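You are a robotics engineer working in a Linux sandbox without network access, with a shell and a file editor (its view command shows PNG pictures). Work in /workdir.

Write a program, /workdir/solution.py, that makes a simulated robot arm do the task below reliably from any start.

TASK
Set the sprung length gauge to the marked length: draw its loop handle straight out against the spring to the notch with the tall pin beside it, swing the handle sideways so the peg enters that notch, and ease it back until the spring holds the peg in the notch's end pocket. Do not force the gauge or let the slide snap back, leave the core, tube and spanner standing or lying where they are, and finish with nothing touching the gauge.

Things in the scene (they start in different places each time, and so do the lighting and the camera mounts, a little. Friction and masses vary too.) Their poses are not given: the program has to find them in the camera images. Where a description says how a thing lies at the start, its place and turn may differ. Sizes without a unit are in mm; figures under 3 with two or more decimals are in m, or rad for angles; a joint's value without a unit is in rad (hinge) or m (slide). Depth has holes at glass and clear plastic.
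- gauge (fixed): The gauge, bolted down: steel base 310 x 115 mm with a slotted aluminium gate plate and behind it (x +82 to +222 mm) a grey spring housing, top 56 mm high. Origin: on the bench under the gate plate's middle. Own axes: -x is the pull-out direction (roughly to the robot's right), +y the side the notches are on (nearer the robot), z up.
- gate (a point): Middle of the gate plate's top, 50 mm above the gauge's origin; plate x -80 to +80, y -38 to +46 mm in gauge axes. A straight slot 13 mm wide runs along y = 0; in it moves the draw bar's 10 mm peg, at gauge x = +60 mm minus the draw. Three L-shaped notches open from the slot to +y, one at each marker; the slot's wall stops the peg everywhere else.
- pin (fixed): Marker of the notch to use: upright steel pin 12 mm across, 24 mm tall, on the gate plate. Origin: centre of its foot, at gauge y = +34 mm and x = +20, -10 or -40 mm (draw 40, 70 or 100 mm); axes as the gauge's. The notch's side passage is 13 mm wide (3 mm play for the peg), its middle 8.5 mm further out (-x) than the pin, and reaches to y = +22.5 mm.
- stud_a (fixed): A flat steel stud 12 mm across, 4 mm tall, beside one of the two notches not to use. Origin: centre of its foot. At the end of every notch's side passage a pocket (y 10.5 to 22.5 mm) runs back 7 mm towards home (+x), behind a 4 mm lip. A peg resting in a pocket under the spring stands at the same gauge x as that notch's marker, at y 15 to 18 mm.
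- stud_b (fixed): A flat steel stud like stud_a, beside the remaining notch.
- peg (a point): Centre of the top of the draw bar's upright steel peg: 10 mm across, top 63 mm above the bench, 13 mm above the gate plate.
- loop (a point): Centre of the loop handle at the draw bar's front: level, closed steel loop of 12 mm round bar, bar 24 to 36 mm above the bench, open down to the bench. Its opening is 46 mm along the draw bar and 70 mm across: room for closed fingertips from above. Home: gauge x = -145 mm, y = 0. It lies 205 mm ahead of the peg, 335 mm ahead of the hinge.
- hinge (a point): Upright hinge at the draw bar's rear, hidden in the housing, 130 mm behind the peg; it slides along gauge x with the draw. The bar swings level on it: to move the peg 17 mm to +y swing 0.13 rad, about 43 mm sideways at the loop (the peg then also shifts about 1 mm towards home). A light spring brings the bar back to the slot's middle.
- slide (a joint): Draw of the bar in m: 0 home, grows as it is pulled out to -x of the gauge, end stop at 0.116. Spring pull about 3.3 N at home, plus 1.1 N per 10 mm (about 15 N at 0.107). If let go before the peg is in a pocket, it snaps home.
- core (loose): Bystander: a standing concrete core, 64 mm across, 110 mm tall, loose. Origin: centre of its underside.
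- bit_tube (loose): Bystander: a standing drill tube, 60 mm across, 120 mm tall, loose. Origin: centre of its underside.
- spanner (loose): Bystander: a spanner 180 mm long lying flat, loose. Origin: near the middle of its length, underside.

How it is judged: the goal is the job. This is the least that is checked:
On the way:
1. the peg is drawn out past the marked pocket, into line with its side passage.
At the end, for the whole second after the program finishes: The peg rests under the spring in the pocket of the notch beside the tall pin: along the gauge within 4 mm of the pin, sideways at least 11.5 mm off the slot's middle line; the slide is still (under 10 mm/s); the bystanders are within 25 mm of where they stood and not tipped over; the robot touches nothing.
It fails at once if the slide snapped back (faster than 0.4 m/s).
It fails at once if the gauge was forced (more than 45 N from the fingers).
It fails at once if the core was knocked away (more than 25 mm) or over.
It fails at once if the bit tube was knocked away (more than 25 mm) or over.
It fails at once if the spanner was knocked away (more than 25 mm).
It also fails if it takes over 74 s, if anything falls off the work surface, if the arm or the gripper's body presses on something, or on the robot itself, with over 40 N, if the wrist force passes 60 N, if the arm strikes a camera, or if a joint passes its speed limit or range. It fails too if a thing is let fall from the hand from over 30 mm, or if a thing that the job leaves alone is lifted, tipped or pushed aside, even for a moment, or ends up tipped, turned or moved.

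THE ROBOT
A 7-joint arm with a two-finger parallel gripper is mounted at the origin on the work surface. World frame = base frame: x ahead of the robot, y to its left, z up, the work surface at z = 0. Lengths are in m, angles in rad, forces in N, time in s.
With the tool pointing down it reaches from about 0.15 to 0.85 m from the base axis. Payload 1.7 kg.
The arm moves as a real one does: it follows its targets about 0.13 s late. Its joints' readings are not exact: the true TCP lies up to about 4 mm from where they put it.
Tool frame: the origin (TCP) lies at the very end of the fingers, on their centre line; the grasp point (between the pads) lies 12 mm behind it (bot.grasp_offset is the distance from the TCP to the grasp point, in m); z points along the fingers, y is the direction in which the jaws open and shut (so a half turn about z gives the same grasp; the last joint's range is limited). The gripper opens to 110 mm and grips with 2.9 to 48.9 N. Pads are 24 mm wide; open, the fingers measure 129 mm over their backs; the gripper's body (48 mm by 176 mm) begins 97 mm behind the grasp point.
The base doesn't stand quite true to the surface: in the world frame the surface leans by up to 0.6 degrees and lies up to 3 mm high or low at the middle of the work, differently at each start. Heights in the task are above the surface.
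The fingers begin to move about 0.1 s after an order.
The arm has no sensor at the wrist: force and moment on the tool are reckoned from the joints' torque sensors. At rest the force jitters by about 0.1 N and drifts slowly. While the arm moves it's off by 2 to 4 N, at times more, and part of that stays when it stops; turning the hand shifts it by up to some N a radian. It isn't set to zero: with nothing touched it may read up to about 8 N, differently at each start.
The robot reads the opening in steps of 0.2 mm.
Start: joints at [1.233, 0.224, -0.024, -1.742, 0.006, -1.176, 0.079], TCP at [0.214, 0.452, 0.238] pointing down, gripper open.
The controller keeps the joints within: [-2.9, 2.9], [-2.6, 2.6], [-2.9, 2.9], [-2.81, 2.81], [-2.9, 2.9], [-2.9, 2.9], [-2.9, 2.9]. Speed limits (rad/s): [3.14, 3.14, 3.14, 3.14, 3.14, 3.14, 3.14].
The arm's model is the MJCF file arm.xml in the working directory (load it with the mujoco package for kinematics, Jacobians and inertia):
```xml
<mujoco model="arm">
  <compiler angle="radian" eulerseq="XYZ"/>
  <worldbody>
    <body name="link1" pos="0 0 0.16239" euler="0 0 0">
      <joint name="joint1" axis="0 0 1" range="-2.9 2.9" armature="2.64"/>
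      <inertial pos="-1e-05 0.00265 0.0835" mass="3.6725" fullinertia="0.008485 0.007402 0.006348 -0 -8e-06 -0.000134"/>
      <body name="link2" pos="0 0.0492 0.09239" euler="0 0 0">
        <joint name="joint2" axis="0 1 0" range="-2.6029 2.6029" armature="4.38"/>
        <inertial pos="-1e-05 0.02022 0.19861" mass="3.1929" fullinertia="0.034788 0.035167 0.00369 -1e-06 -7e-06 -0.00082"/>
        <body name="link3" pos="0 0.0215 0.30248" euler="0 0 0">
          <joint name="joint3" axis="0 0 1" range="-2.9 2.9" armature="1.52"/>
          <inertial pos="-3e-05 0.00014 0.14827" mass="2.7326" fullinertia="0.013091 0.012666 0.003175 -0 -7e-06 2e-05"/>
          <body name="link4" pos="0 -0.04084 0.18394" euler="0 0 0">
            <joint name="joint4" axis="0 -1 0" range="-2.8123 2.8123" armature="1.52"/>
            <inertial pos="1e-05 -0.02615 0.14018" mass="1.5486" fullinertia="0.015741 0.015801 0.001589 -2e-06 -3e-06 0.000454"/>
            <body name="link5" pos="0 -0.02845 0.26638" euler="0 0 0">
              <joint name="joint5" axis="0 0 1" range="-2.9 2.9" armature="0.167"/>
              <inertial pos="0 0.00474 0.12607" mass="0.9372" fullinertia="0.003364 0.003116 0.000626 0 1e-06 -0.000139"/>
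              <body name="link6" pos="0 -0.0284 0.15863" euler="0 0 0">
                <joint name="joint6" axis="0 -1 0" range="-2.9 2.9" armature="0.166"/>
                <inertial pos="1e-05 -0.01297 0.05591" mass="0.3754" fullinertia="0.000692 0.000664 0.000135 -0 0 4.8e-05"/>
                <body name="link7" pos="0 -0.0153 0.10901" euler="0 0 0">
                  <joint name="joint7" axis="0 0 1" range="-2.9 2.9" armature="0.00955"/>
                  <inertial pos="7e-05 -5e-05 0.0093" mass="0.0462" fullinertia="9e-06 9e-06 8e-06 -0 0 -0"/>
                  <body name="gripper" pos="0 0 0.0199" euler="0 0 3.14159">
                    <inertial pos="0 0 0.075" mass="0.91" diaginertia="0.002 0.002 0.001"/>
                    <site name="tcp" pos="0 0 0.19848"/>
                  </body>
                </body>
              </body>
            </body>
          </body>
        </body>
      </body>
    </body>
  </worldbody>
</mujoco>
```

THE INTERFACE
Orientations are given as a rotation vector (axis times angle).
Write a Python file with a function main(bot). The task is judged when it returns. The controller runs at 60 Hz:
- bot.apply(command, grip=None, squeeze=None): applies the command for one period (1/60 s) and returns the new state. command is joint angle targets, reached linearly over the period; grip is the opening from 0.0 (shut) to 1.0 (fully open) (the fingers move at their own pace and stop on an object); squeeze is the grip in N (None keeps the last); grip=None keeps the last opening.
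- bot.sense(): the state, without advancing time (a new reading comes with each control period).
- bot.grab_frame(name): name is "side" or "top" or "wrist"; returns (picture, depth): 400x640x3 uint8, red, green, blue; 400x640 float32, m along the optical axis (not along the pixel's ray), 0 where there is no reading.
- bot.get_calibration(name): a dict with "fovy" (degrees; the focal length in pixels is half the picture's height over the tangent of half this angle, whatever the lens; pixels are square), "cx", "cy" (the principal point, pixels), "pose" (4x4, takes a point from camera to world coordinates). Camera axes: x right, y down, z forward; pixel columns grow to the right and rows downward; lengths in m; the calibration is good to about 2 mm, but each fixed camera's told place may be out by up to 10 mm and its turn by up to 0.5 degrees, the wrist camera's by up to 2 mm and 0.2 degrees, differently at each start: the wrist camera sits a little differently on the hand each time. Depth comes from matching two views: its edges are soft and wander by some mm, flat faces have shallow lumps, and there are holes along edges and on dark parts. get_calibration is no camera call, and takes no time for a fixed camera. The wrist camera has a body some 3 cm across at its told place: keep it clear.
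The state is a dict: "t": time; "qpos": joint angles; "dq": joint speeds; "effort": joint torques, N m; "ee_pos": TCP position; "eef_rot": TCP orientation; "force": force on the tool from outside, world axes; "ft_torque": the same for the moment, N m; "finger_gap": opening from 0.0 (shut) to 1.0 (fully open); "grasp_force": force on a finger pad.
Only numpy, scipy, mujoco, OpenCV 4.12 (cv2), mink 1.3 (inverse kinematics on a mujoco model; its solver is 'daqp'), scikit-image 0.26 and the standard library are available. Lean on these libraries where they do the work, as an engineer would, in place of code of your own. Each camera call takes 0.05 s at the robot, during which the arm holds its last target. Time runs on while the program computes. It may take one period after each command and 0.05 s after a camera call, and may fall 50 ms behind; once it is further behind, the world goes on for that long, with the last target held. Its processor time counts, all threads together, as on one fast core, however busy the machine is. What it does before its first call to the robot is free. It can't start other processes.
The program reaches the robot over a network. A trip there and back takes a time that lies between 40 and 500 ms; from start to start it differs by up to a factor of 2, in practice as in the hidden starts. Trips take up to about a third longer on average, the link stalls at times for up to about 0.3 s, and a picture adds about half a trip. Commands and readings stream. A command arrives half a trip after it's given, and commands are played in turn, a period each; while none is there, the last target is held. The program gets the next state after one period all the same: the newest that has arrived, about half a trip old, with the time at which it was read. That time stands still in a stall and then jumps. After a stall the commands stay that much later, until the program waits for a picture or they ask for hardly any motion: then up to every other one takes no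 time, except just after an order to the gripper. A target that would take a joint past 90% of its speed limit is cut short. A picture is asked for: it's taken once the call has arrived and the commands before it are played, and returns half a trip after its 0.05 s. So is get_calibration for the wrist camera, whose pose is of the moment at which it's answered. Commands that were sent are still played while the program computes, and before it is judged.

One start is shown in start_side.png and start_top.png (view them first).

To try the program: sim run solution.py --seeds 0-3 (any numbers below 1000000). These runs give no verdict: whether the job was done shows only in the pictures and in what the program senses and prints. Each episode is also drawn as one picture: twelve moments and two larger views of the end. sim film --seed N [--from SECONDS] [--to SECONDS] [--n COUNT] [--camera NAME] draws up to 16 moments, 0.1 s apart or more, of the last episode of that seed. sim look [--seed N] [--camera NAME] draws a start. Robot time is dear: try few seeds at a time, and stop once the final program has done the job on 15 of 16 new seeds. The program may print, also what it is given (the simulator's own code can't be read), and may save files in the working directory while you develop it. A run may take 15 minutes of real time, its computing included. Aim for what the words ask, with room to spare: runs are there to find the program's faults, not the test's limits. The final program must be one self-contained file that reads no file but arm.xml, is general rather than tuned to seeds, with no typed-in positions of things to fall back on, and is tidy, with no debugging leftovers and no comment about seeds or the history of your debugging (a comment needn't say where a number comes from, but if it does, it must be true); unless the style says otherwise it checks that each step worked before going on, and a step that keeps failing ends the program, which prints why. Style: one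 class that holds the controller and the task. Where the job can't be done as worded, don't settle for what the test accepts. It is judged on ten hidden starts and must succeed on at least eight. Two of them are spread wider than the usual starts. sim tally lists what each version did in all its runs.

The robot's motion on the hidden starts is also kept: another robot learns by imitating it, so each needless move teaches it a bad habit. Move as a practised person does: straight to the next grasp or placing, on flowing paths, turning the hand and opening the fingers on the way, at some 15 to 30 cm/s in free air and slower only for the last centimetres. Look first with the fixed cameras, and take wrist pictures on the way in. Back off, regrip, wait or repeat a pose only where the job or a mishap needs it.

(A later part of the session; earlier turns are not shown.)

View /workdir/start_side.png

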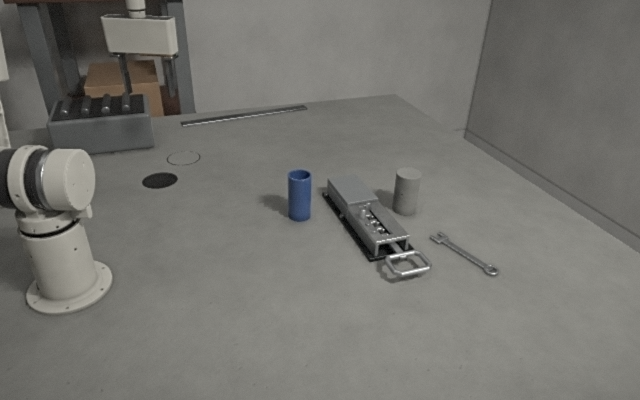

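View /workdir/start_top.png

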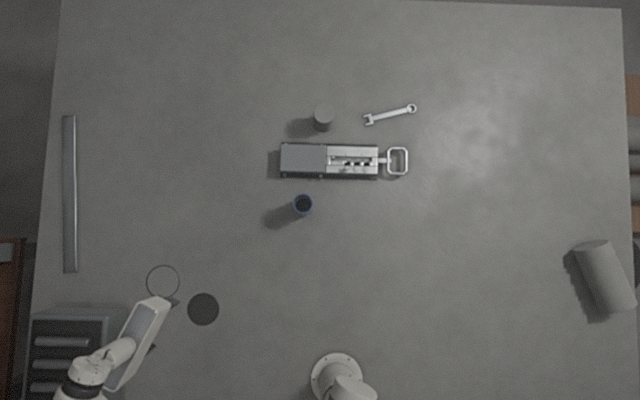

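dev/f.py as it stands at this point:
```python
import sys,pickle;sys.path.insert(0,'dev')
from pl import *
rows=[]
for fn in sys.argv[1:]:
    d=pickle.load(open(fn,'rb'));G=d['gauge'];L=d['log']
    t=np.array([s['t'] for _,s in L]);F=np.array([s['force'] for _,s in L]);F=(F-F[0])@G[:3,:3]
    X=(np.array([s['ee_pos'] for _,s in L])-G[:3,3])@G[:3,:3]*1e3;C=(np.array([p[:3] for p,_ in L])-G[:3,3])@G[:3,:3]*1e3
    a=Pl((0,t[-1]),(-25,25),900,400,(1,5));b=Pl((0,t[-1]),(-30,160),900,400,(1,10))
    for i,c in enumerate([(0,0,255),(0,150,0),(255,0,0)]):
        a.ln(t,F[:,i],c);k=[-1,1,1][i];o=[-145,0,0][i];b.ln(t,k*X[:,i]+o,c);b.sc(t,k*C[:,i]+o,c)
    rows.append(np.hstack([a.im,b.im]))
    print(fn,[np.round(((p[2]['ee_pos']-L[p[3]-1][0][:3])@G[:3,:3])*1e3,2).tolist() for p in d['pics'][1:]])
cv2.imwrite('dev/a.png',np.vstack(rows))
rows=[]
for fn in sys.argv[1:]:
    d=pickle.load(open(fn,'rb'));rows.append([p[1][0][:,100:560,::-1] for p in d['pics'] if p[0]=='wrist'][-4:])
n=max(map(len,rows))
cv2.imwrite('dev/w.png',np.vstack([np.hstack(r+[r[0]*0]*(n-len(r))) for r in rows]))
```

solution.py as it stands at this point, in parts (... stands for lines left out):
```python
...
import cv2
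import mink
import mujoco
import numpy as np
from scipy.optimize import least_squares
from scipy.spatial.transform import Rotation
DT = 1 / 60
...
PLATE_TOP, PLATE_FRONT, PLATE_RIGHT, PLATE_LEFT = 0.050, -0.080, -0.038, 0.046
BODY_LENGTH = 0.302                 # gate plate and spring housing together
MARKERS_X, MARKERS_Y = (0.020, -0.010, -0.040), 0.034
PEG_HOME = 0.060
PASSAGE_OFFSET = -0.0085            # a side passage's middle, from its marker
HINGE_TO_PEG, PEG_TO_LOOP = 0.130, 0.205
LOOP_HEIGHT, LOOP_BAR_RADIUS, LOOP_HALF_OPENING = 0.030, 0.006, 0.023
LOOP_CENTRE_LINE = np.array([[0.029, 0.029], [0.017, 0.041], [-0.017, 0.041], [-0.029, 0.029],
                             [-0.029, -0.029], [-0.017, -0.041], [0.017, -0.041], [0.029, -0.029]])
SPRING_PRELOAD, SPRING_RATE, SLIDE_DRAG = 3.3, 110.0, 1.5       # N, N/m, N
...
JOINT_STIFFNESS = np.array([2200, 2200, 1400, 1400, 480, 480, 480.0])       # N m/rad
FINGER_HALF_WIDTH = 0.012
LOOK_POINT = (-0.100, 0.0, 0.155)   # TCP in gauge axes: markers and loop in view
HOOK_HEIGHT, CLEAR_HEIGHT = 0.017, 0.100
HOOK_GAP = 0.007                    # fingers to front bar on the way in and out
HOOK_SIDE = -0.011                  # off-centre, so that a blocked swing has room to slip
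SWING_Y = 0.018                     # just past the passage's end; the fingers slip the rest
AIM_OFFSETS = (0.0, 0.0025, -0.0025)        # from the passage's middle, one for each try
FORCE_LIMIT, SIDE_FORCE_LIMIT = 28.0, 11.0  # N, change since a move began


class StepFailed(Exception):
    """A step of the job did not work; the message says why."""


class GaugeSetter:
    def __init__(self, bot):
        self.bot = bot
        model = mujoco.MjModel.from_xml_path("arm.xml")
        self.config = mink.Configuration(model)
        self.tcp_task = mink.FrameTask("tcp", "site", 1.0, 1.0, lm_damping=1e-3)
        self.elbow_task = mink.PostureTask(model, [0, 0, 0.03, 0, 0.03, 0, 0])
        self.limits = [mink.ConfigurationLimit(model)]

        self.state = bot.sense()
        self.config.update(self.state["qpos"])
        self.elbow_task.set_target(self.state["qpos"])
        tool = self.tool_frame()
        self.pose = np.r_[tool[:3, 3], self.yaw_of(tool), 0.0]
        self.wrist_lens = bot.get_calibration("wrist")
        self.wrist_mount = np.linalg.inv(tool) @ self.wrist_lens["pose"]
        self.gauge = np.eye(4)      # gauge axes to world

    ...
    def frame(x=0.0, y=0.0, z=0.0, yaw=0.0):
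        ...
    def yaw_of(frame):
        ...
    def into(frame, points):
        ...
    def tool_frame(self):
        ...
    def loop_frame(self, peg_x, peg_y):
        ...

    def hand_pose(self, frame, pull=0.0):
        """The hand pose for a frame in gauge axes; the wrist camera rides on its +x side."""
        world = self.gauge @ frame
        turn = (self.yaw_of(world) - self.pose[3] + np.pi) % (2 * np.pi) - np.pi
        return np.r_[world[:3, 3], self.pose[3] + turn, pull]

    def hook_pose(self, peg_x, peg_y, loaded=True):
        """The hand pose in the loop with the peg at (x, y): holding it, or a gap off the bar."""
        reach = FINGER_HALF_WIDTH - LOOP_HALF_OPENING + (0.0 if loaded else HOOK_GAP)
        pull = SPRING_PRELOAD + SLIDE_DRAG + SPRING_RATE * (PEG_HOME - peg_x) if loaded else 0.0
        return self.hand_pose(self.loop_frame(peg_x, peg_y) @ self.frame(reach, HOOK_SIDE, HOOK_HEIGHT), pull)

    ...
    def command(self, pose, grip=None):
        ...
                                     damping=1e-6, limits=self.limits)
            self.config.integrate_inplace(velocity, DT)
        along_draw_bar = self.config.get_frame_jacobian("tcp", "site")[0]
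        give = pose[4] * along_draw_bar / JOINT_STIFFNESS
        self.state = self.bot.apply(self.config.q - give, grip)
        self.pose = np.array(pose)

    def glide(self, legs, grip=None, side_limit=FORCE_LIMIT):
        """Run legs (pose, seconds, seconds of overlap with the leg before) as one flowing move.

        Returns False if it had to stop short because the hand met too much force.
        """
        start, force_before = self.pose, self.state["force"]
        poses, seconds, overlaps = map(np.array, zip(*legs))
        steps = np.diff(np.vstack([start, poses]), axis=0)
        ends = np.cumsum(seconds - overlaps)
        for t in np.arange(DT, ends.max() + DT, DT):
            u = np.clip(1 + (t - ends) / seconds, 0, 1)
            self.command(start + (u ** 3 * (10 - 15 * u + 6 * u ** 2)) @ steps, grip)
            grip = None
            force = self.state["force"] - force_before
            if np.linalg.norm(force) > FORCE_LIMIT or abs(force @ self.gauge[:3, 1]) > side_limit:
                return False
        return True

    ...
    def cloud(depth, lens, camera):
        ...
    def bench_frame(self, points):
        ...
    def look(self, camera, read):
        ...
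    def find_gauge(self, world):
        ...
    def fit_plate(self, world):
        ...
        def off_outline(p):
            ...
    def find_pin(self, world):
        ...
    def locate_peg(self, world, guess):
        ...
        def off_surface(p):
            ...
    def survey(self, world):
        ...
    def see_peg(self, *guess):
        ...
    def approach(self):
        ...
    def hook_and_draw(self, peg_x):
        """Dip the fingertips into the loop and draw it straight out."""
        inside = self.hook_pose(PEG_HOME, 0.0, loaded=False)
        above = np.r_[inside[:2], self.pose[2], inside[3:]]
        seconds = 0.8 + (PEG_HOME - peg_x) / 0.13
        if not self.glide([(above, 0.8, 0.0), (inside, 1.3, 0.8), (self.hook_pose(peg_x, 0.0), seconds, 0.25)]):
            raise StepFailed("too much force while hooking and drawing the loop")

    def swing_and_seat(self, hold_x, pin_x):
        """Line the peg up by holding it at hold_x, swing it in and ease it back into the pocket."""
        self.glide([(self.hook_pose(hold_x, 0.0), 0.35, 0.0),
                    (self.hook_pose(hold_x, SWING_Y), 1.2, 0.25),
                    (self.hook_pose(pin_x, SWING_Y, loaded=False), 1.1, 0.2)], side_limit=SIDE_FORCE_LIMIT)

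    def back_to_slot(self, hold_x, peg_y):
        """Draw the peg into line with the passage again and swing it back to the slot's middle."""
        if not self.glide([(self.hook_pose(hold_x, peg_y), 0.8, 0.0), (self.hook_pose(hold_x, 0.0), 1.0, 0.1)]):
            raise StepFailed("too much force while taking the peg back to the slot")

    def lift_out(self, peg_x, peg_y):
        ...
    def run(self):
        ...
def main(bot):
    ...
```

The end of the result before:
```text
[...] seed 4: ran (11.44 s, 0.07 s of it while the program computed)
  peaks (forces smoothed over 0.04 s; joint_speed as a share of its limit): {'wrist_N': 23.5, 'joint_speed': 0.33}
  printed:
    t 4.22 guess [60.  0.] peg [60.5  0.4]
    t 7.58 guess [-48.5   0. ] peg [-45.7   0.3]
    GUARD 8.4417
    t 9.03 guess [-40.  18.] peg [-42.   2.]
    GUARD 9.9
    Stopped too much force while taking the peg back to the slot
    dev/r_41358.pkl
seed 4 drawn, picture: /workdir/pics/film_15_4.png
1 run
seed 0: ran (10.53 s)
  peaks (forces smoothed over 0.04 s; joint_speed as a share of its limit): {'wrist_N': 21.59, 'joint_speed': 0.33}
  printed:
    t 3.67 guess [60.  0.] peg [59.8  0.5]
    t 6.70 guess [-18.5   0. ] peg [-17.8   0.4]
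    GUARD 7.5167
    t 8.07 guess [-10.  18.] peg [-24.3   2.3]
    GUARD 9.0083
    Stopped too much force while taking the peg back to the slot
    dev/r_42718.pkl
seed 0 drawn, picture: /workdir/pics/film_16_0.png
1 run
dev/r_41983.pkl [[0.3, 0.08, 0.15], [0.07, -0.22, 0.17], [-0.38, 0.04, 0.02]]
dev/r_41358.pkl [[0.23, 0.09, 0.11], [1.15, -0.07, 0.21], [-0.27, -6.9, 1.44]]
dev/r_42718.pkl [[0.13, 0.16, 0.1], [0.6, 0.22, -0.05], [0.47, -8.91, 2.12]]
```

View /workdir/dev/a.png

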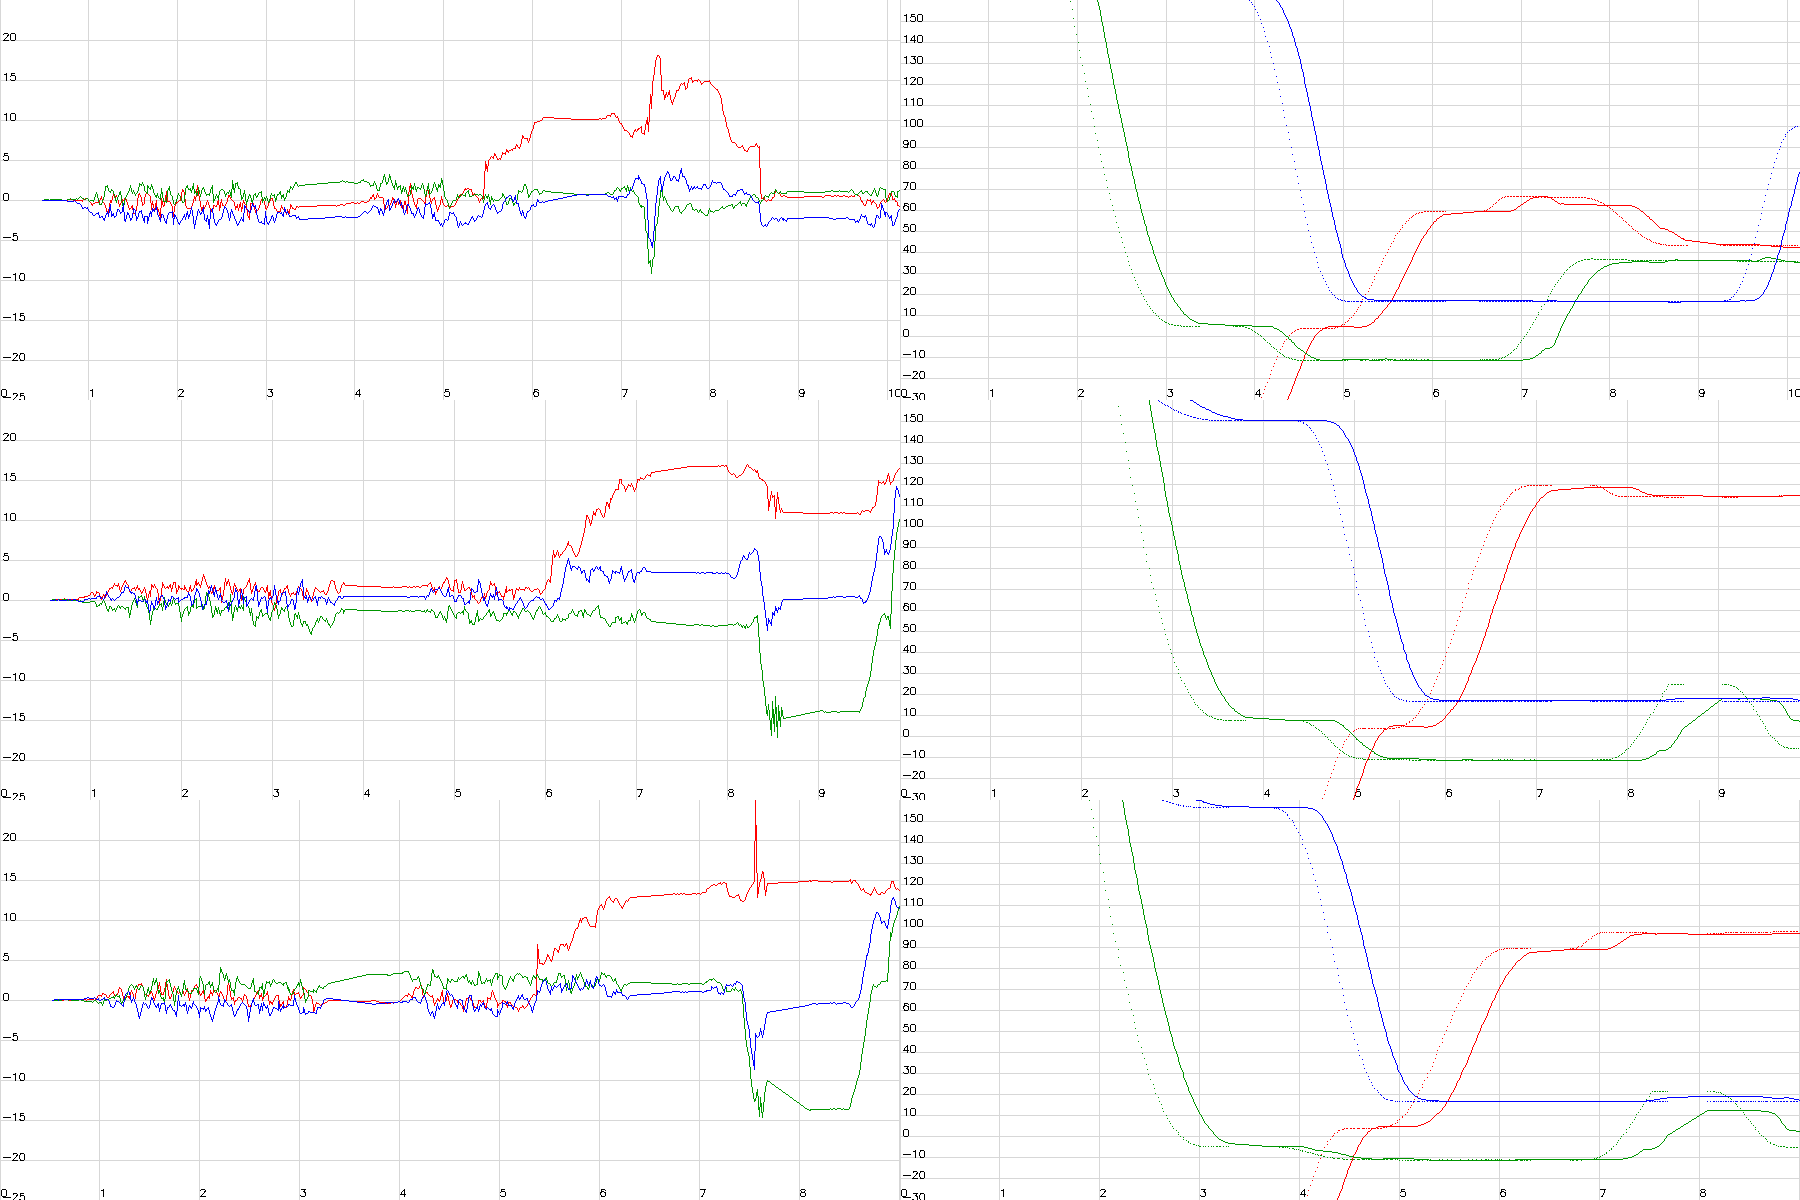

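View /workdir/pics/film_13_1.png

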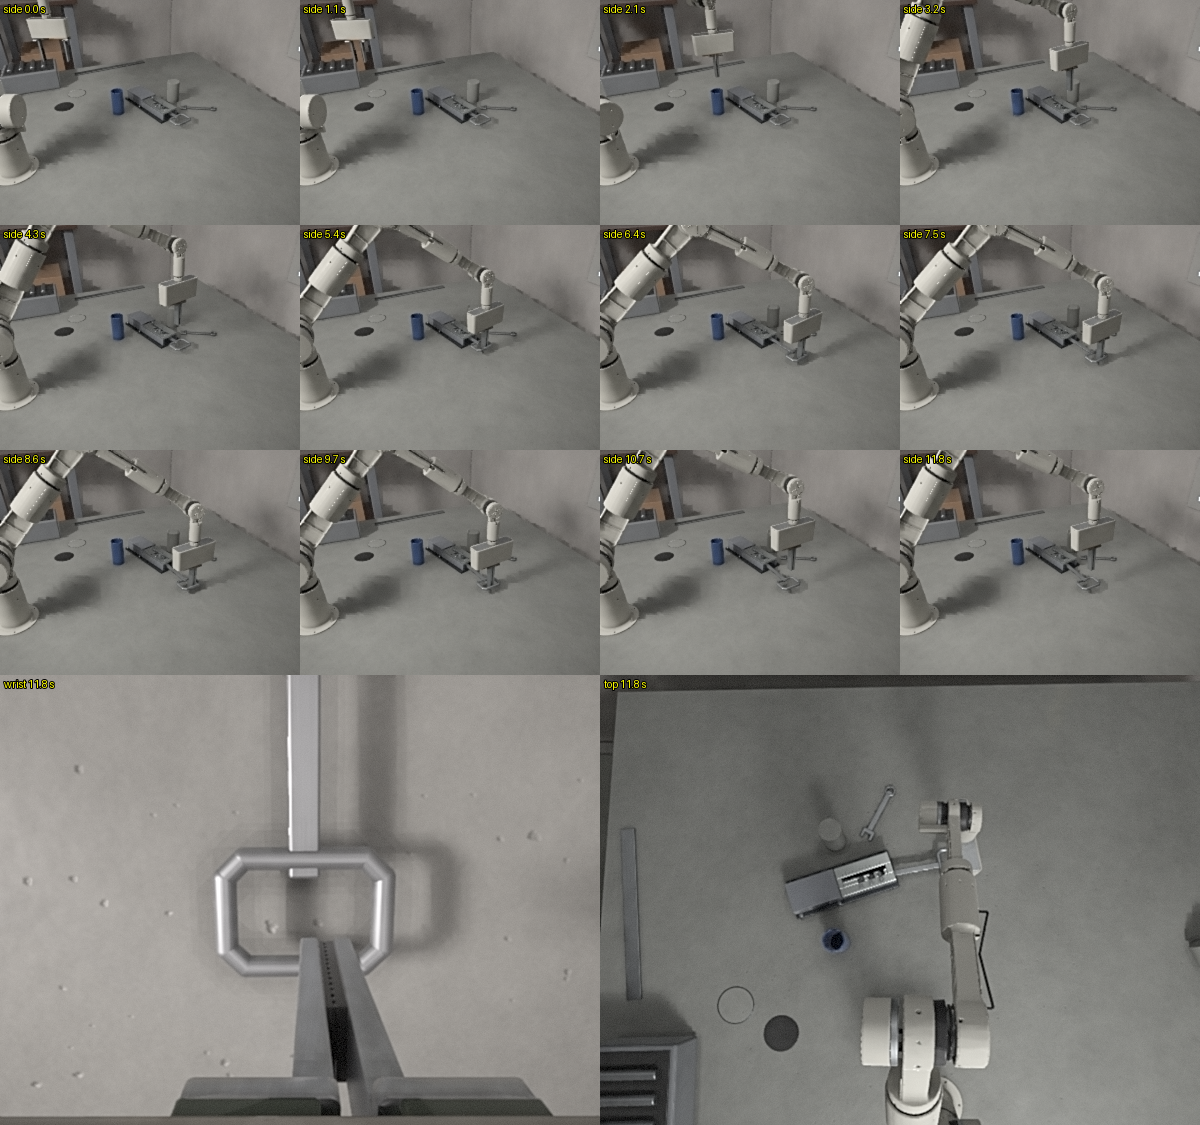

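```bash
cd /workdir; python3 - <<'E'
s=open('solution.py').read()
s=s.replace("FORCE_LIMIT, SIDE_FORCE_LIMIT = 28.0, 11.0  # N, change since a move began","FORCE_LIMIT = 32.0                  # N on the hand\nSIDE_FORCE_LIMIT = 11.0             # N across the gauge, gained during a swing")
s=s.replace("side_limit=FORCE_LIMIT","side_limit=np.inf")
s=s.replace('''            force = self.state["force"] - force_before
            if np.linalg.norm(force) > FORCE_LIMIT or abs(force @ self.gauge[:3, 1]) > side_limit:
''','''            force = self.state["force"]
            if (np.linalg.norm(force - self.force_zero) > FORCE_LIMIT
                    or abs((force - force_before) @ self.gauge[:3, 1]) > side_limit):
''')
s=s.replace('''        self.gauge = np.eye(4) ''','''        self.force_zero = self.state["force"]
        self.gauge = np.eye(4) ''')
s=s.replace('''        inside = self.hook_pose(PEG_HOME''','''        self.force_zero = self.state["force"]
        inside = self.hook_pose(PEG_HOME''')
open('solution.py','w').write(s)
E
mv dev/r_* dev/old
(cat solution.py dev/tail.py; echo 'AIM_OFFSETS=(0.008,0.0)') > dev/t.py; sim run dev/t.py --seeds 4
(cat solution.py dev/tail.py; echo 'AIM_OFFSETS=(-0.007,)') > dev/t.py; sim run dev/t.py --seeds 0;  python3 dev/f.py $(ls -tr dev/r_*)
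```

View /workdir/dev/a.png

```text
seed 4: ran (18.91 s, 0.13 s of it while the program computed)
  peaks (forces smoothed over 0.04 s; joint_speed as a share of its limit): {'wrist_N': 31.02, 'joint_speed': 0.33}
  printed:
    t 4.22 guess [60.  0.] peg [60.5  0.4]
    t 7.58 guess [-48.5   0. ] peg [-45.7   0.3]
    GUARD 8.4417
    t 9.03 guess [-40.  18.] peg [-42.   2.]
    t 11.33 guess [-43.2973   0.    ] peg [-42.4  -1.6]
    GUARD 12.1
    t 12.69 guess [-40.  18.] peg [-46.4   6.1]
    Stopped the peg did not seat in the marked pocket in 2 tries
    dev/r_41358.pkl
seed 4 drawn, picture: /workdir/pics/film_17_4.png
1 run
seed 0: ran (14.22 s)
  peaks (forces smoothed over 0.04 s; joint_speed as a share of its limit): {'wrist_N': 21.59, 'joint_speed': 0.33}
  printed:
    t 3.67 guess [60.  0.] peg [59.8  0.5]
    t 6.70 guess [-18.5   0. ] peg [-17.8   0.4]
    GUARD 7.5167
    t 8.07 guess [-10.  18.] peg [-24.3   2.3]
    Stopped the peg did not seat in the marked pocket in 1 tries
    dev/r_42718.pkl
seed 0 drawn, picture: /workdir/pics/film_18_0.png
1 run
dev/r_41358.pkl [[0.23, 0.09, 0.11], [1.15, -0.07, 0.21], [-0.27, -6.9, 1.44], [-0.27, 11.06, -3.09], [1.07, 1.83, -2.73]]
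dev/r_42718.pkl [[0.13, 0.16, 0.1], [0.6, 0.22, -0.05], [0.47, -8.91, 2.12]]
```

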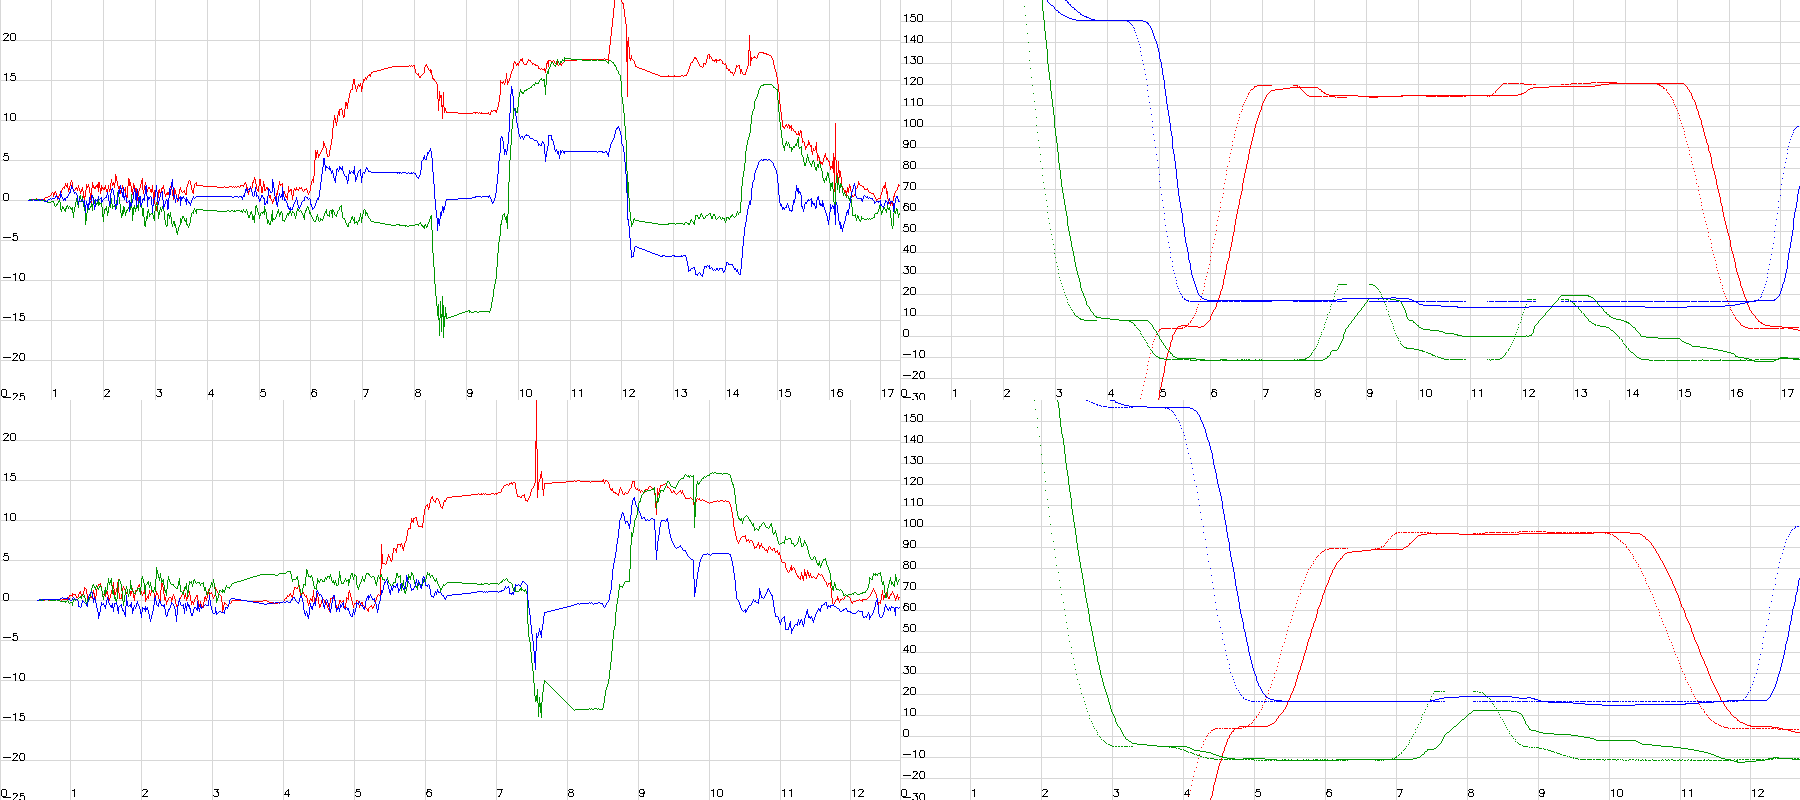

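```bash
cd /workdir; python3 - <<'E'
s=open('solution.py').read()
def sub(a,b,new):
    global s
    i=s.index(a); j=s.index(b,i); s=s[:i]+new+s[j:]
s=s.replace("def hook_pose(self, peg_x, peg_y, loaded=True):","def hook_pose(self, peg_x, peg_y, side=HOOK_SIDE, loaded=True):").replace("self.frame(reach, HOOK_SIDE,","self.frame(reach, side,")
sub('    def back_to_slot','def main','''    def take_home(self, hold_x, peg):
        """Take the peg back to the slot and ease the slide home, wherever the fingers slipped to."""
        side = self.into(self.gauge @ self.loop_frame(*peg), self.state["ee_pos"])[1]
        if not self.glide([(self.hook_pose(hold_x, peg[1], side), 0.6, 0.0),
                           (self.hook_pose(hold_x, 0.0, side), 0.9, 0.1),
                           (self.hook_pose(PEG_HOME, 0.0, side, loaded=False), 1.8, 0.1)]):
            raise StepFailed("too much force while taking the slide home")

    def come_off_bar(self, pin_x):
        """Finish the easing if it was cut short, so that the fingers rise without rubbing."""
        free = self.hook_pose(pin_x, SWING_Y, loaded=False)
        if not np.allclose(free, self.pose) and not self.glide([(free, 0.6, 0.0)]):
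            raise StepFailed("too much force while coming off the loop's bar")

    def lift_out(self):
        if not self.glide([(self.pose + [0, 0, CLEAR_HEIGHT - HOOK_HEIGHT, 0, 0], 0.9, 0.0)]):
            raise StepFailed("the fingers caught on the loop on their way out")

    def run(self):
        self.look("top", self.find_gauge)
        self.approach()
        pin_x = self.look("wrist", self.survey)
        passage_x = pin_x + PASSAGE_OFFSET

        for offset in AIM_OFFSETS:
            self.hook_and_draw(passage_x)
            shortfall = self.see_peg(passage_x, 0.0)[0] - passage_x
            if abs(shortfall) > 0.010:
                raise StepFailed(f"the loop is {abs(shortfall) * 1000:.0f} mm from where the fingers drew it")
            hold_x = passage_x - shortfall + offset
            self.swing_and_seat(hold_x, pin_x)
            peg = self.see_peg(pin_x, SWING_Y)
            if abs(peg[0] - pin_x) < SEATED_WITHIN and peg[1] > SEATED_FROM_Y:
                self.come_off_bar(pin_x)
                self.lift_out()
                print(f"Gauge set to a draw of {(PEG_HOME - pin_x) * 1000:.0f} mm.")
                return
            self.take_home(hold_x, peg)

        self.lift_out()
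        raise StepFailed(f"the peg did not seat in the marked pocket in {len(AIM_OFFSETS)} tries")


''')
s=s.replace("FORCE_LIMIT = 32.0 ","SEATED_WITHIN, SEATED_FROM_Y = 0.003, 0.0135        # the peg, as seen, counts as in its pocket\nFORCE_LIMIT = 32.0 ",1)
open('solution.py','w').write(s)
E
mv dev/r_* dev/old
(cat solution.py dev/tail.py; echo 'AIM_OFFSETS=(0.008,-0.007,0.0)') > dev/t.py; sim run dev/t.py --seeds 4;  python3 dev/f.py $(ls -tr dev/r_*); cat solution.py
```

View /workdir/dev/a.png

```text
seed 4: ran (28.49 s, 0.07 s of it while the program computed)
  peaks (forces smoothed over 0.04 s; joint_speed as a share of its limit): {'wrist_N': 22.86, 'joint_speed': 0.33}
  printed:
    t 4.22 guess [60.  0.] peg [60.5  0.4]
    t 7.58 guess [-48.5   0. ] peg [-45.7   0.3]
    GUARD 8.4417
    t 9.03 guess [-40.  18.] peg [-42.   2.]
    t 15.42 guess [-48.5   0. ] peg [-45.7  -0.3]
    GUARD 16.3
    t 16.88 guess [-40.  18.] peg [-54.1   2.1]
    t 23.27 guess [-48.5   0. ] peg [-45.9  -0.3]
    t 26.05 guess [-40.  18.] peg [-40.2  16.9]
    Gauge set to a draw of 100 mm.
    dev/r_41358.pkl
seed 4 drawn, picture: /workdir/pics/film_19_4.png
1 run
dev/r_41358.pkl [[0.23, 0.09, 0.11], [1.15, -0.07, 0.21], [-0.27, -6.9, 1.44], [1.2, -0.09, -0.04], [0.91, -10.09, 2.37], [1.16, -0.12, -0.01], [-0.7, 0.17, 0.07]]
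"""Set the sprung length gauge to the notch marked by the tall pin.

The shut fingertips hook the loop from above, draw it out, swing it and ease it back. The loop
is never gripped: once the pocket holds the peg, the fingers simply come away from the bar.
Lengths are in m. A hand pose is (x, y, z, yaw, pull): the TCP with the fingers pointing down,
and the spring's pull in N that the arm has to bear there.
"""
import cv2
import mink
import mujoco
import numpy as np
from scipy.optimize import least_squares
from scipy.spatial.transform import Rotation

DT = 1 / 60

# The gauge, in its own axes.
PLATE_TOP, PLATE_FRONT, PLATE_RIGHT, PLATE_LEFT = 0.050, -0.080, -0.038, 0.046
BODY_LENGTH = 0.302                 # gate plate and spring housing together
MARKERS_X, MARKERS_Y = (0.020, -0.010, -0.040), 0.034
PEG_HOME = 0.060
PASSAGE_OFFSET = -0.0085            # a side passage's middle, from its marker
HINGE_TO_PEG, PEG_TO_LOOP = 0.130, 0.205
LOOP_HEIGHT, LOOP_BAR_RADIUS, LOOP_HALF_OPENING = 0.030, 0.006, 0.023
LOOP_CENTRE_LINE = np.array([[0.029, 0.029], [0.017, 0.041], [-0.017, 0.041], [-0.029, 0.029],
                             [-0.029, -0.029], [-0.017, -0.041], [0.017, -0.041], [0.029, -0.029]])
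SPRING_PRELOAD, SPRING_RATE, SLIDE_DRAG = 3.3, 110.0, 1.5       # N, N/m, N

# The arm and its moves.
JOINT_STIFFNESS = np.array([2200, 2200, 1400, 1400, 480, 480, 480.0])       # N m/rad
FINGER_HALF_WIDTH = 0.012
LOOK_POINT = (-0.100, 0.0, 0.155)   # TCP in gauge axes: markers and loop in view
HOOK_HEIGHT, CLEAR_HEIGHT = 0.017, 0.100
HOOK_GAP = 0.007                    # fingers to front bar on the way in and out
HOOK_SIDE = -0.011                  # off-centre, so that a blocked swing has room to slip
SWING_Y = 0.018                     # just past the passage's end; the fingers slip the rest
AIM_OFFSETS = (0.0, 0.0025, -0.0025)        # from the passage's middle, one for each try
SEATED_WITHIN, SEATED_FROM_Y = 0.003, 0.0135        # the peg, as seen, counts as in its pocket
FORCE_LIMIT = 32.0                  # N on the hand
SIDE_FORCE_LIMIT = 11.0             # N across the gauge, gained during a swing


class StepFailed(Exception):
    """A step of the job did not work; the message says why."""


class GaugeSetter:
    def __init__(self, bot):
        self.bot = bot
        model = mujoco.MjModel.from_xml_path("arm.xml")
        self.config = mink.Configuration(model)
        self.tcp_task = mink.FrameTask("tcp", "site", 1.0, 1.0, lm_damping=1e-3)
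        self.elbow_task = mink.PostureTask(model, [0, 0, 0.03, 0, 0.03, 0, 0])
        self.limits = [mink.ConfigurationLimit(model)]

        self.state = bot.sense()
        self.config.update(self.state["qpos"])
        self.elbow_task.set_target(self.state["qpos"])
        tool = self.tool_frame()
        self.pose = np.r_[tool[:3, 3], self.yaw_of(tool), 0.0]
        self.wrist_lens = bot.get_calibration("wrist")
        self.wrist_mount = np.linalg.inv(tool) @ self.wrist_lens["pose"]
        self.force_zero = self.state["force"]
        self.gauge = np.eye(4)      # gauge axes to world

    # ---------------------------------------------------------------- geometry

    @staticmethod
    def frame(x=0.0, y=0.0, z=0.0, yaw=0.0):
        c, s = np.cos(yaw), np.sin(yaw)
        return np.array([[c, -s, 0, x], [s, c, 0, y], [0, 0, 1, z], [0, 0, 0, 1.0]])

    @staticmethod
    def yaw_of(frame):
        return np.arctan2(frame[1, 0], frame[0, 0])

    @staticmethod
    def into(frame, points):
        """Points expressed in the given frame's axes."""
        return (points - frame[:3, 3]) @ frame[:3, :3]

    def tool_frame(self):
        tool = np.eye(4)
        tool[:3, :3] = Rotation.from_rotvec(self.state["eef_rot"]).as_matrix()
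        tool[:3, 3] = self.state["ee_pos"]
        return tool

    def loop_frame(self, peg_x, peg_y):
        """The loop's frame in gauge axes, at bench level, for a given place of the peg."""
        swing = np.arcsin(peg_y / HINGE_TO_PEG)
        return self.frame(peg_x, peg_y, 0.0, -swing) @ self.frame(-PEG_TO_LOOP)

    def hand_pose(self, frame, pull=0.0):
        """The hand pose for a frame in gauge axes; the wrist camera rides on its +x side."""
        world = self.gauge @ frame
        turn = (self.yaw_of(world) - self.pose[3] + np.pi) % (2 * np.pi) - np.pi
        return np.r_[world[:3, 3], self.pose[3] + turn, pull]

    def hook_pose(self, peg_x, peg_y, side=HOOK_SIDE, loaded=True):
        """The hand pose in the loop with the peg at (x, y): holding it, or a gap off the bar."""
        reach = FINGER_HALF_WIDTH - LOOP_HALF_OPENING + (0.0 if loaded else HOOK_GAP)
        pull = SPRING_PRELOAD + SLIDE_DRAG + SPRING_RATE * (PEG_HOME - peg_x) if loaded else 0.0
        return self.hand_pose(self.loop_frame(peg_x, peg_y) @ self.frame(reach, side, HOOK_HEIGHT), pull)

    # ------------------------------------------------------------------ motion

    def command(self, pose, grip=None):
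        """One control period towards a hand pose, leaning against the joints' give under the pull."""
        target = self.frame(*pose[:4]) @ np.diag([1.0, -1.0, -1.0, 1.0])
        self.tcp_task.set_target(mink.SE3.from_matrix(target))
        for _ in range(2):
            velocity = mink.solve_ik(self.config, [self.tcp_task, self.elbow_task], DT, "daqp",
                                     damping=1e-6, limits=self.limits)
            self.config.integrate_inplace(velocity, DT)
        along_draw_bar = self.config.get_frame_jacobian("tcp", "site")[0]
        give = pose[4] * along_draw_bar / JOINT_STIFFNESS
        self.state = self.bot.apply(self.config.q - give, grip)
        self.pose = np.array(pose)

    def glide(self, legs, grip=None, side_limit=np.inf):
        """Run legs (pose, seconds, seconds of overlap with the leg before) as one flowing move.

        Returns False if it had to stop short because the hand met too much force.
        """
        start, force_before = self.pose, self.state["force"]
        poses, seconds, overlaps = map(np.array, zip(*legs))
        steps = np.diff(np.vstack([start, poses]), axis=0)
        ends = np.cumsum(seconds - overlaps)
        for t in np.arange(DT, ends.max() + DT, DT):
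            u = np.clip(1 + (t - ends) / seconds, 0, 1)
            self.command(start + (u ** 3 * (10 - 15 * u + 6 * u ** 2)) @ steps, grip)
            grip = None
            force = self.state["force"]
            if (np.linalg.norm(force - self.force_zero) > FORCE_LIMIT
                    or abs((force - force_before) @ self.gauge[:3, 1]) > side_limit):
                return False
        return True

    # -------------------------------------------------------------- perception

    @staticmethod
    def cloud(depth, lens, camera):
        """World points of a depth picture, NaN where there is no reading."""
        rows, cols = np.indices(depth.shape)
        focal = depth.shape[0] / 2 / np.tan(np.radians(lens["fovy"]) / 2)
        z = np.where(depth > 0, depth, np.nan)
        points = np.dstack([(cols - lens["cx"]) * z / focal, (rows - lens["cy"]) * z / focal, z])
        return points @ camera[:3, :3].T + camera[:3, 3]

    def bench_frame(self, points):
        """A frame on the bench's plane, with z along its normal."""
        points = points[::4, ::4].reshape(-1, 3)
        points = points[np.abs(points[:, 2]) < 0.03]
        if len(points) < 500:
            raise StepFailed("the bench is not in view")
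        design = np.c_[points[:, :2], np.ones(len(points))]
        plane = np.array([0.0, 0.0, np.median(points[:, 2])])
        for band in (0.012, 0.006, 0.003):
            near = np.abs(design @ plane - points[:, 2]) < band
            plane = np.linalg.lstsq(design[near], points[near, 2], rcond=None)[0]
        bench = self.frame(z=plane[2])
        bench[:3, :3] = Rotation.from_rotvec([plane[1], -plane[0], 0.0]).as_matrix()
        return bench

    def look(self, camera, read):
        """Hand a picture, as world points, to `read`; take another if that can't make it out."""
        for tries_left in (2, 1, 0):
            if camera == "wrist":
                for _ in range(10):         # the arm lags behind its targets
                    self.command(self.pose)
            depth = cv2.medianBlur(self.bot.grab_frame(camera)[1], 3)
            self.state = self.bot.sense()
            if camera == "wrist":
                lens, place = self.wrist_lens, self.tool_frame() @ self.wrist_mount
            else:
                lens = self.bot.get_calibration(camera)
                place = lens["pose"]
            try:
                return read(self.cloud(depth, lens, place))
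            except StepFailed:
                if not tries_left:
                    raise

    def find_gauge(self, world):
        """Rough gauge frame from the top camera: the long block with the loop at one end."""
        bench = self.bench_frame(world)
        points = self.into(bench, world)
        level = (np.abs(points[..., 2] - 0.054) < 0.015).astype(np.uint8)
        level = cv2.morphologyEx(level, cv2.MORPH_CLOSE, np.ones((3, 3)))
        level = cv2.morphologyEx(level, cv2.MORPH_OPEN, np.ones((7, 7)))
        count, labels, stats, _ = cv2.connectedComponentsWithStats(level)
        low = points[np.abs(points[..., 2] - LOOP_HEIGHT) < 0.012]
        candidates = []
        for label in np.flatnonzero(stats[1:count, cv2.CC_STAT_AREA] > 500) + 1:
            blob = points[(labels == label) & np.isfinite(points[..., 2])]
            centre, size, angle = cv2.minAreaRect(blob[:, :2].astype(np.float32))
            if abs(max(size) - BODY_LENGTH) > 0.04 or abs(min(size) - (PLATE_LEFT - PLATE_RIGHT)) > 0.03:
                continue
            along = np.radians(angle if size[0] > size[1] else angle + 90)
            for yaw in (along, along + np.pi):
                gauge = self.frame(*centre, 0.0, yaw) @ self.frame(-PLATE_FRONT - BODY_LENGTH / 2,
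                                                                   -(PLATE_LEFT + PLATE_RIGHT) / 2)
                near_loop = self.into(gauge @ self.loop_frame(PEG_HOME, 0.0), low)
                candidates.append((np.sum(np.all(np.abs(near_loop[:, :2]) < 0.045, axis=1)), gauge))
        if not candidates:
            raise StepFailed("the top camera does not show the gauge")
        self.gauge = bench @ max(candidates, key=lambda candidate: candidate[0])[1]

    def fit_plate(self, world):
        """Refine the gauge frame on the gate plate's two long edges and its front edge."""
        bench = self.bench_frame(world)
        rough = np.linalg.inv(bench) @ self.gauge
        gauge = bench @ self.frame(rough[0, 3], rough[1, 3], 0.0, self.yaw_of(rough))
        points = self.into(gauge, world)
        x, y, z = np.moveaxis(points, 2, 0)
        plate = (np.abs(z - PLATE_TOP) < 0.005) & (np.abs(y) < 0.08) & (x > -0.12) & (x < 0.07)
        plate = cv2.morphologyEx(plate.astype(np.uint8), cv2.MORPH_OPEN, np.ones((5, 5)))
        if plate.sum() < 3000:
            raise StepFailed("the wrist camera does not show the gate plate")
        beside_fingers = cv2.dilate((z > 0.09).astype(np.uint8), np.ones((15, 15)))
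        rim = points[(plate > cv2.erode(plate, np.ones((3, 3)))) & (beside_fingers == 0)]

        def off_outline(p):
            u, v, _ = self.into(self.frame(p[0], p[1], 0.0, p[2]), rim).T
            return np.max([PLATE_FRONT - u, PLATE_RIGHT - v, v - PLATE_LEFT], axis=0)

        guess = [np.percentile(x[plate > 0], 0.5) - PLATE_FRONT,
                 np.percentile(y[plate > 0], [2, 98]).mean() - (PLATE_LEFT + PLATE_RIGHT) / 2, 0.0]
        fit = least_squares(off_outline, guess, loss="arctan", f_scale=0.002, x_scale=[1, 1, 10])
        if np.sum(np.abs(fit.fun) < 0.0015) < 250:
            raise StepFailed("the gate plate's outline does not fit the wrist picture")
        self.gauge = gauge @ self.frame(fit.x[0], fit.x[1], 0.0, fit.x[2])

    def find_pin(self, world):
        """Gauge x of the one marker that stands tall."""
        points = self.into(self.gauge, world)
        tall = points[np.abs(points[..., 2] - PLATE_TOP - 0.021) < 0.009]
        votes = [np.sum(np.hypot(tall[:, 0] - x, tall[:, 1] - MARKERS_Y) < 0.009) for x in MARKERS_X]
        second, best = np.argsort(votes)[-2:]
        if votes[best] < 30 + 3 * votes[second]:
            raise StepFailed(f"no marker stands out as the tall pin (points seen: {votes})")
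        return MARKERS_X[best]

    def locate_peg(self, world, guess):
        """The peg's (x, y) in gauge axes, from the loop at the other end of the draw bar."""
        points = self.into(self.gauge, world)
        local = self.into(self.loop_frame(*guess), points)
        beside_fingers = cv2.dilate((points[..., 2] > 0.045).astype(np.uint8), np.ones((9, 9)))
        on_loop = ((np.abs(local[..., 2] - LOOP_HEIGHT - 0.005) < 0.007) & (beside_fingers == 0)
                   & (np.abs(local[..., 0]) < 0.045) & (np.abs(local[..., 1]) < 0.09))
        seen = points[on_loop]
        if len(seen) < 500:
            raise StepFailed("the wrist camera does not show the loop")
        seen = seen[::len(seen) // 500]
        sides = np.roll(LOOP_CENTRE_LINE, -1, axis=0) - LOOP_CENTRE_LINE

        def off_surface(p):
            q = self.into(self.loop_frame(p[0], p[1]), seen)
            offset = q[:, None, :2] - LOOP_CENTRE_LINE
            along = np.clip(np.sum(offset * sides, axis=2) / np.sum(sides ** 2, axis=1), 0, 1)
            level = np.linalg.norm(offset - along[..., None] * sides, axis=2).min(axis=1)
            return np.hypot(level, q[:, 2] - p[2]) - LOOP_BAR_RADIUS

        fit = least_squares(off_surface, [*guess, LOOP_HEIGHT], loss="soft_l1", f_scale=0.001)
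        if np.mean(np.abs(fit.fun) < 0.0015) < 0.7:
            raise StepFailed("the loop's shape does not fit the wrist picture")
        return fit.x[:2]

    def survey(self, world):
        """Fix the gauge frame on the plate and on the loop at home; returns the pin's x."""
        self.fit_plate(world)
        draw = PEG_HOME - self.locate_peg(world, (PEG_HOME, 0.0))[0]
        if abs(draw) > 0.005:
            raise StepFailed("the loop is not at home")
        self.gauge = self.gauge @ self.frame(-draw)
        return self.find_pin(world)

    def see_peg(self, *guess):
        return self.look("wrist", lambda world: self.locate_peg(world, guess))

    # -------------------------------------------------------------------- task

    def approach(self):
        """Fly to above the gate plate, shutting the fingers and turning the hand on the way."""
        above = self.hand_pose(self.frame(*LOOK_POINT))
        seconds = 0.4 + np.linalg.norm(above[:3] - self.pose[:3]) / 0.24
        if not self.glide([(above, seconds, 0.0)], grip=0.0):
            raise StepFailed("the hand met something on its way to the gauge")

    def hook_and_draw(self, peg_x):
        """Dip the fingertips into the loop and draw it straight out."""
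        self.force_zero = self.state["force"]
        inside = self.hook_pose(PEG_HOME, 0.0, loaded=False)
        above = np.r_[inside[:2], self.pose[2], inside[3:]]
        seconds = 0.8 + (PEG_HOME - peg_x) / 0.13
        if not self.glide([(above, 0.8, 0.0), (inside, 1.3, 0.8), (self.hook_pose(peg_x, 0.0), seconds, 0.25)]):
            raise StepFailed("too much force while hooking and drawing the loop")

    def swing_and_seat(self, hold_x, pin_x):
        """Line the peg up by holding it at hold_x, swing it in and ease it back into the pocket."""
        self.glide([(self.hook_pose(hold_x, 0.0), 0.35, 0.0),
                    (self.hook_pose(hold_x, SWING_Y), 1.2, 0.25),
                    (self.hook_pose(pin_x, SWING_Y, loaded=False), 1.1, 0.2)], side_limit=SIDE_FORCE_LIMIT)

    def take_home(self, hold_x, peg):
        """Take the peg back to the slot and ease the slide home, wherever the fingers slipped to."""
        side = self.into(self.gauge @ self.loop_frame(*peg), self.state["ee_pos"])[1]
        if not self.glide([(self.hook_pose(hold_x, peg[1], side), 0.6, 0.0),
                           (self.hook_pose(hold_x, 0.0, side), 0.9, 0.1),
                           (self.hook_pose(PEG_HOME, 0.0, side, loaded=False), 1.8, 0.1)]):
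            raise StepFailed("too much force while taking the slide home")

    def come_off_bar(self, pin_x):
        """Finish the easing if it was cut short, so that the fingers rise without rubbing."""
        free = self.hook_pose(pin_x, SWING_Y, loaded=False)
        if not np.allclose(free, self.pose) and not self.glide([(free, 0.6, 0.0)]):
            raise StepFailed("too much force while coming off the loop's bar")

    def lift_out(self):
        if not self.glide([(self.pose + [0, 0, CLEAR_HEIGHT - HOOK_HEIGHT, 0, 0], 0.9, 0.0)]):
            raise StepFailed("the fingers caught on the loop on their way out")

    def run(self):
        self.look("top", self.find_gauge)
        self.approach()
        pin_x = self.look("wrist", self.survey)
        passage_x = pin_x + PASSAGE_OFFSET

        for offset in AIM_OFFSETS:
            self.hook_and_draw(passage_x)
            shortfall = self.see_peg(passage_x, 0.0)[0] - passage_x
            if abs(shortfall) > 0.010:
                raise StepFailed(f"the loop is {abs(shortfall) * 1000:.0f} mm from where the fingers drew it")
            hold_x = passage_x - shortfall + offset
            self.swing_and_seat(hold_x, pin_x)
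            peg = self.see_peg(pin_x, SWING_Y)
            if abs(peg[0] - pin_x) < SEATED_WITHIN and peg[1] > SEATED_FROM_Y:
                self.come_off_bar(pin_x)
                self.lift_out()
                print(f"Gauge set to a draw of {(PEG_HOME - pin_x) * 1000:.0f} mm.")
                return
            self.take_home(hold_x, peg)

        self.lift_out()
        raise StepFailed(f"the peg did not seat in the marked pocket in {len(AIM_OFFSETS)} tries")


def main(bot):
    try:
        GaugeSetter(bot).run()
    except StepFailed as why:
        print("Stopped:", why)
```

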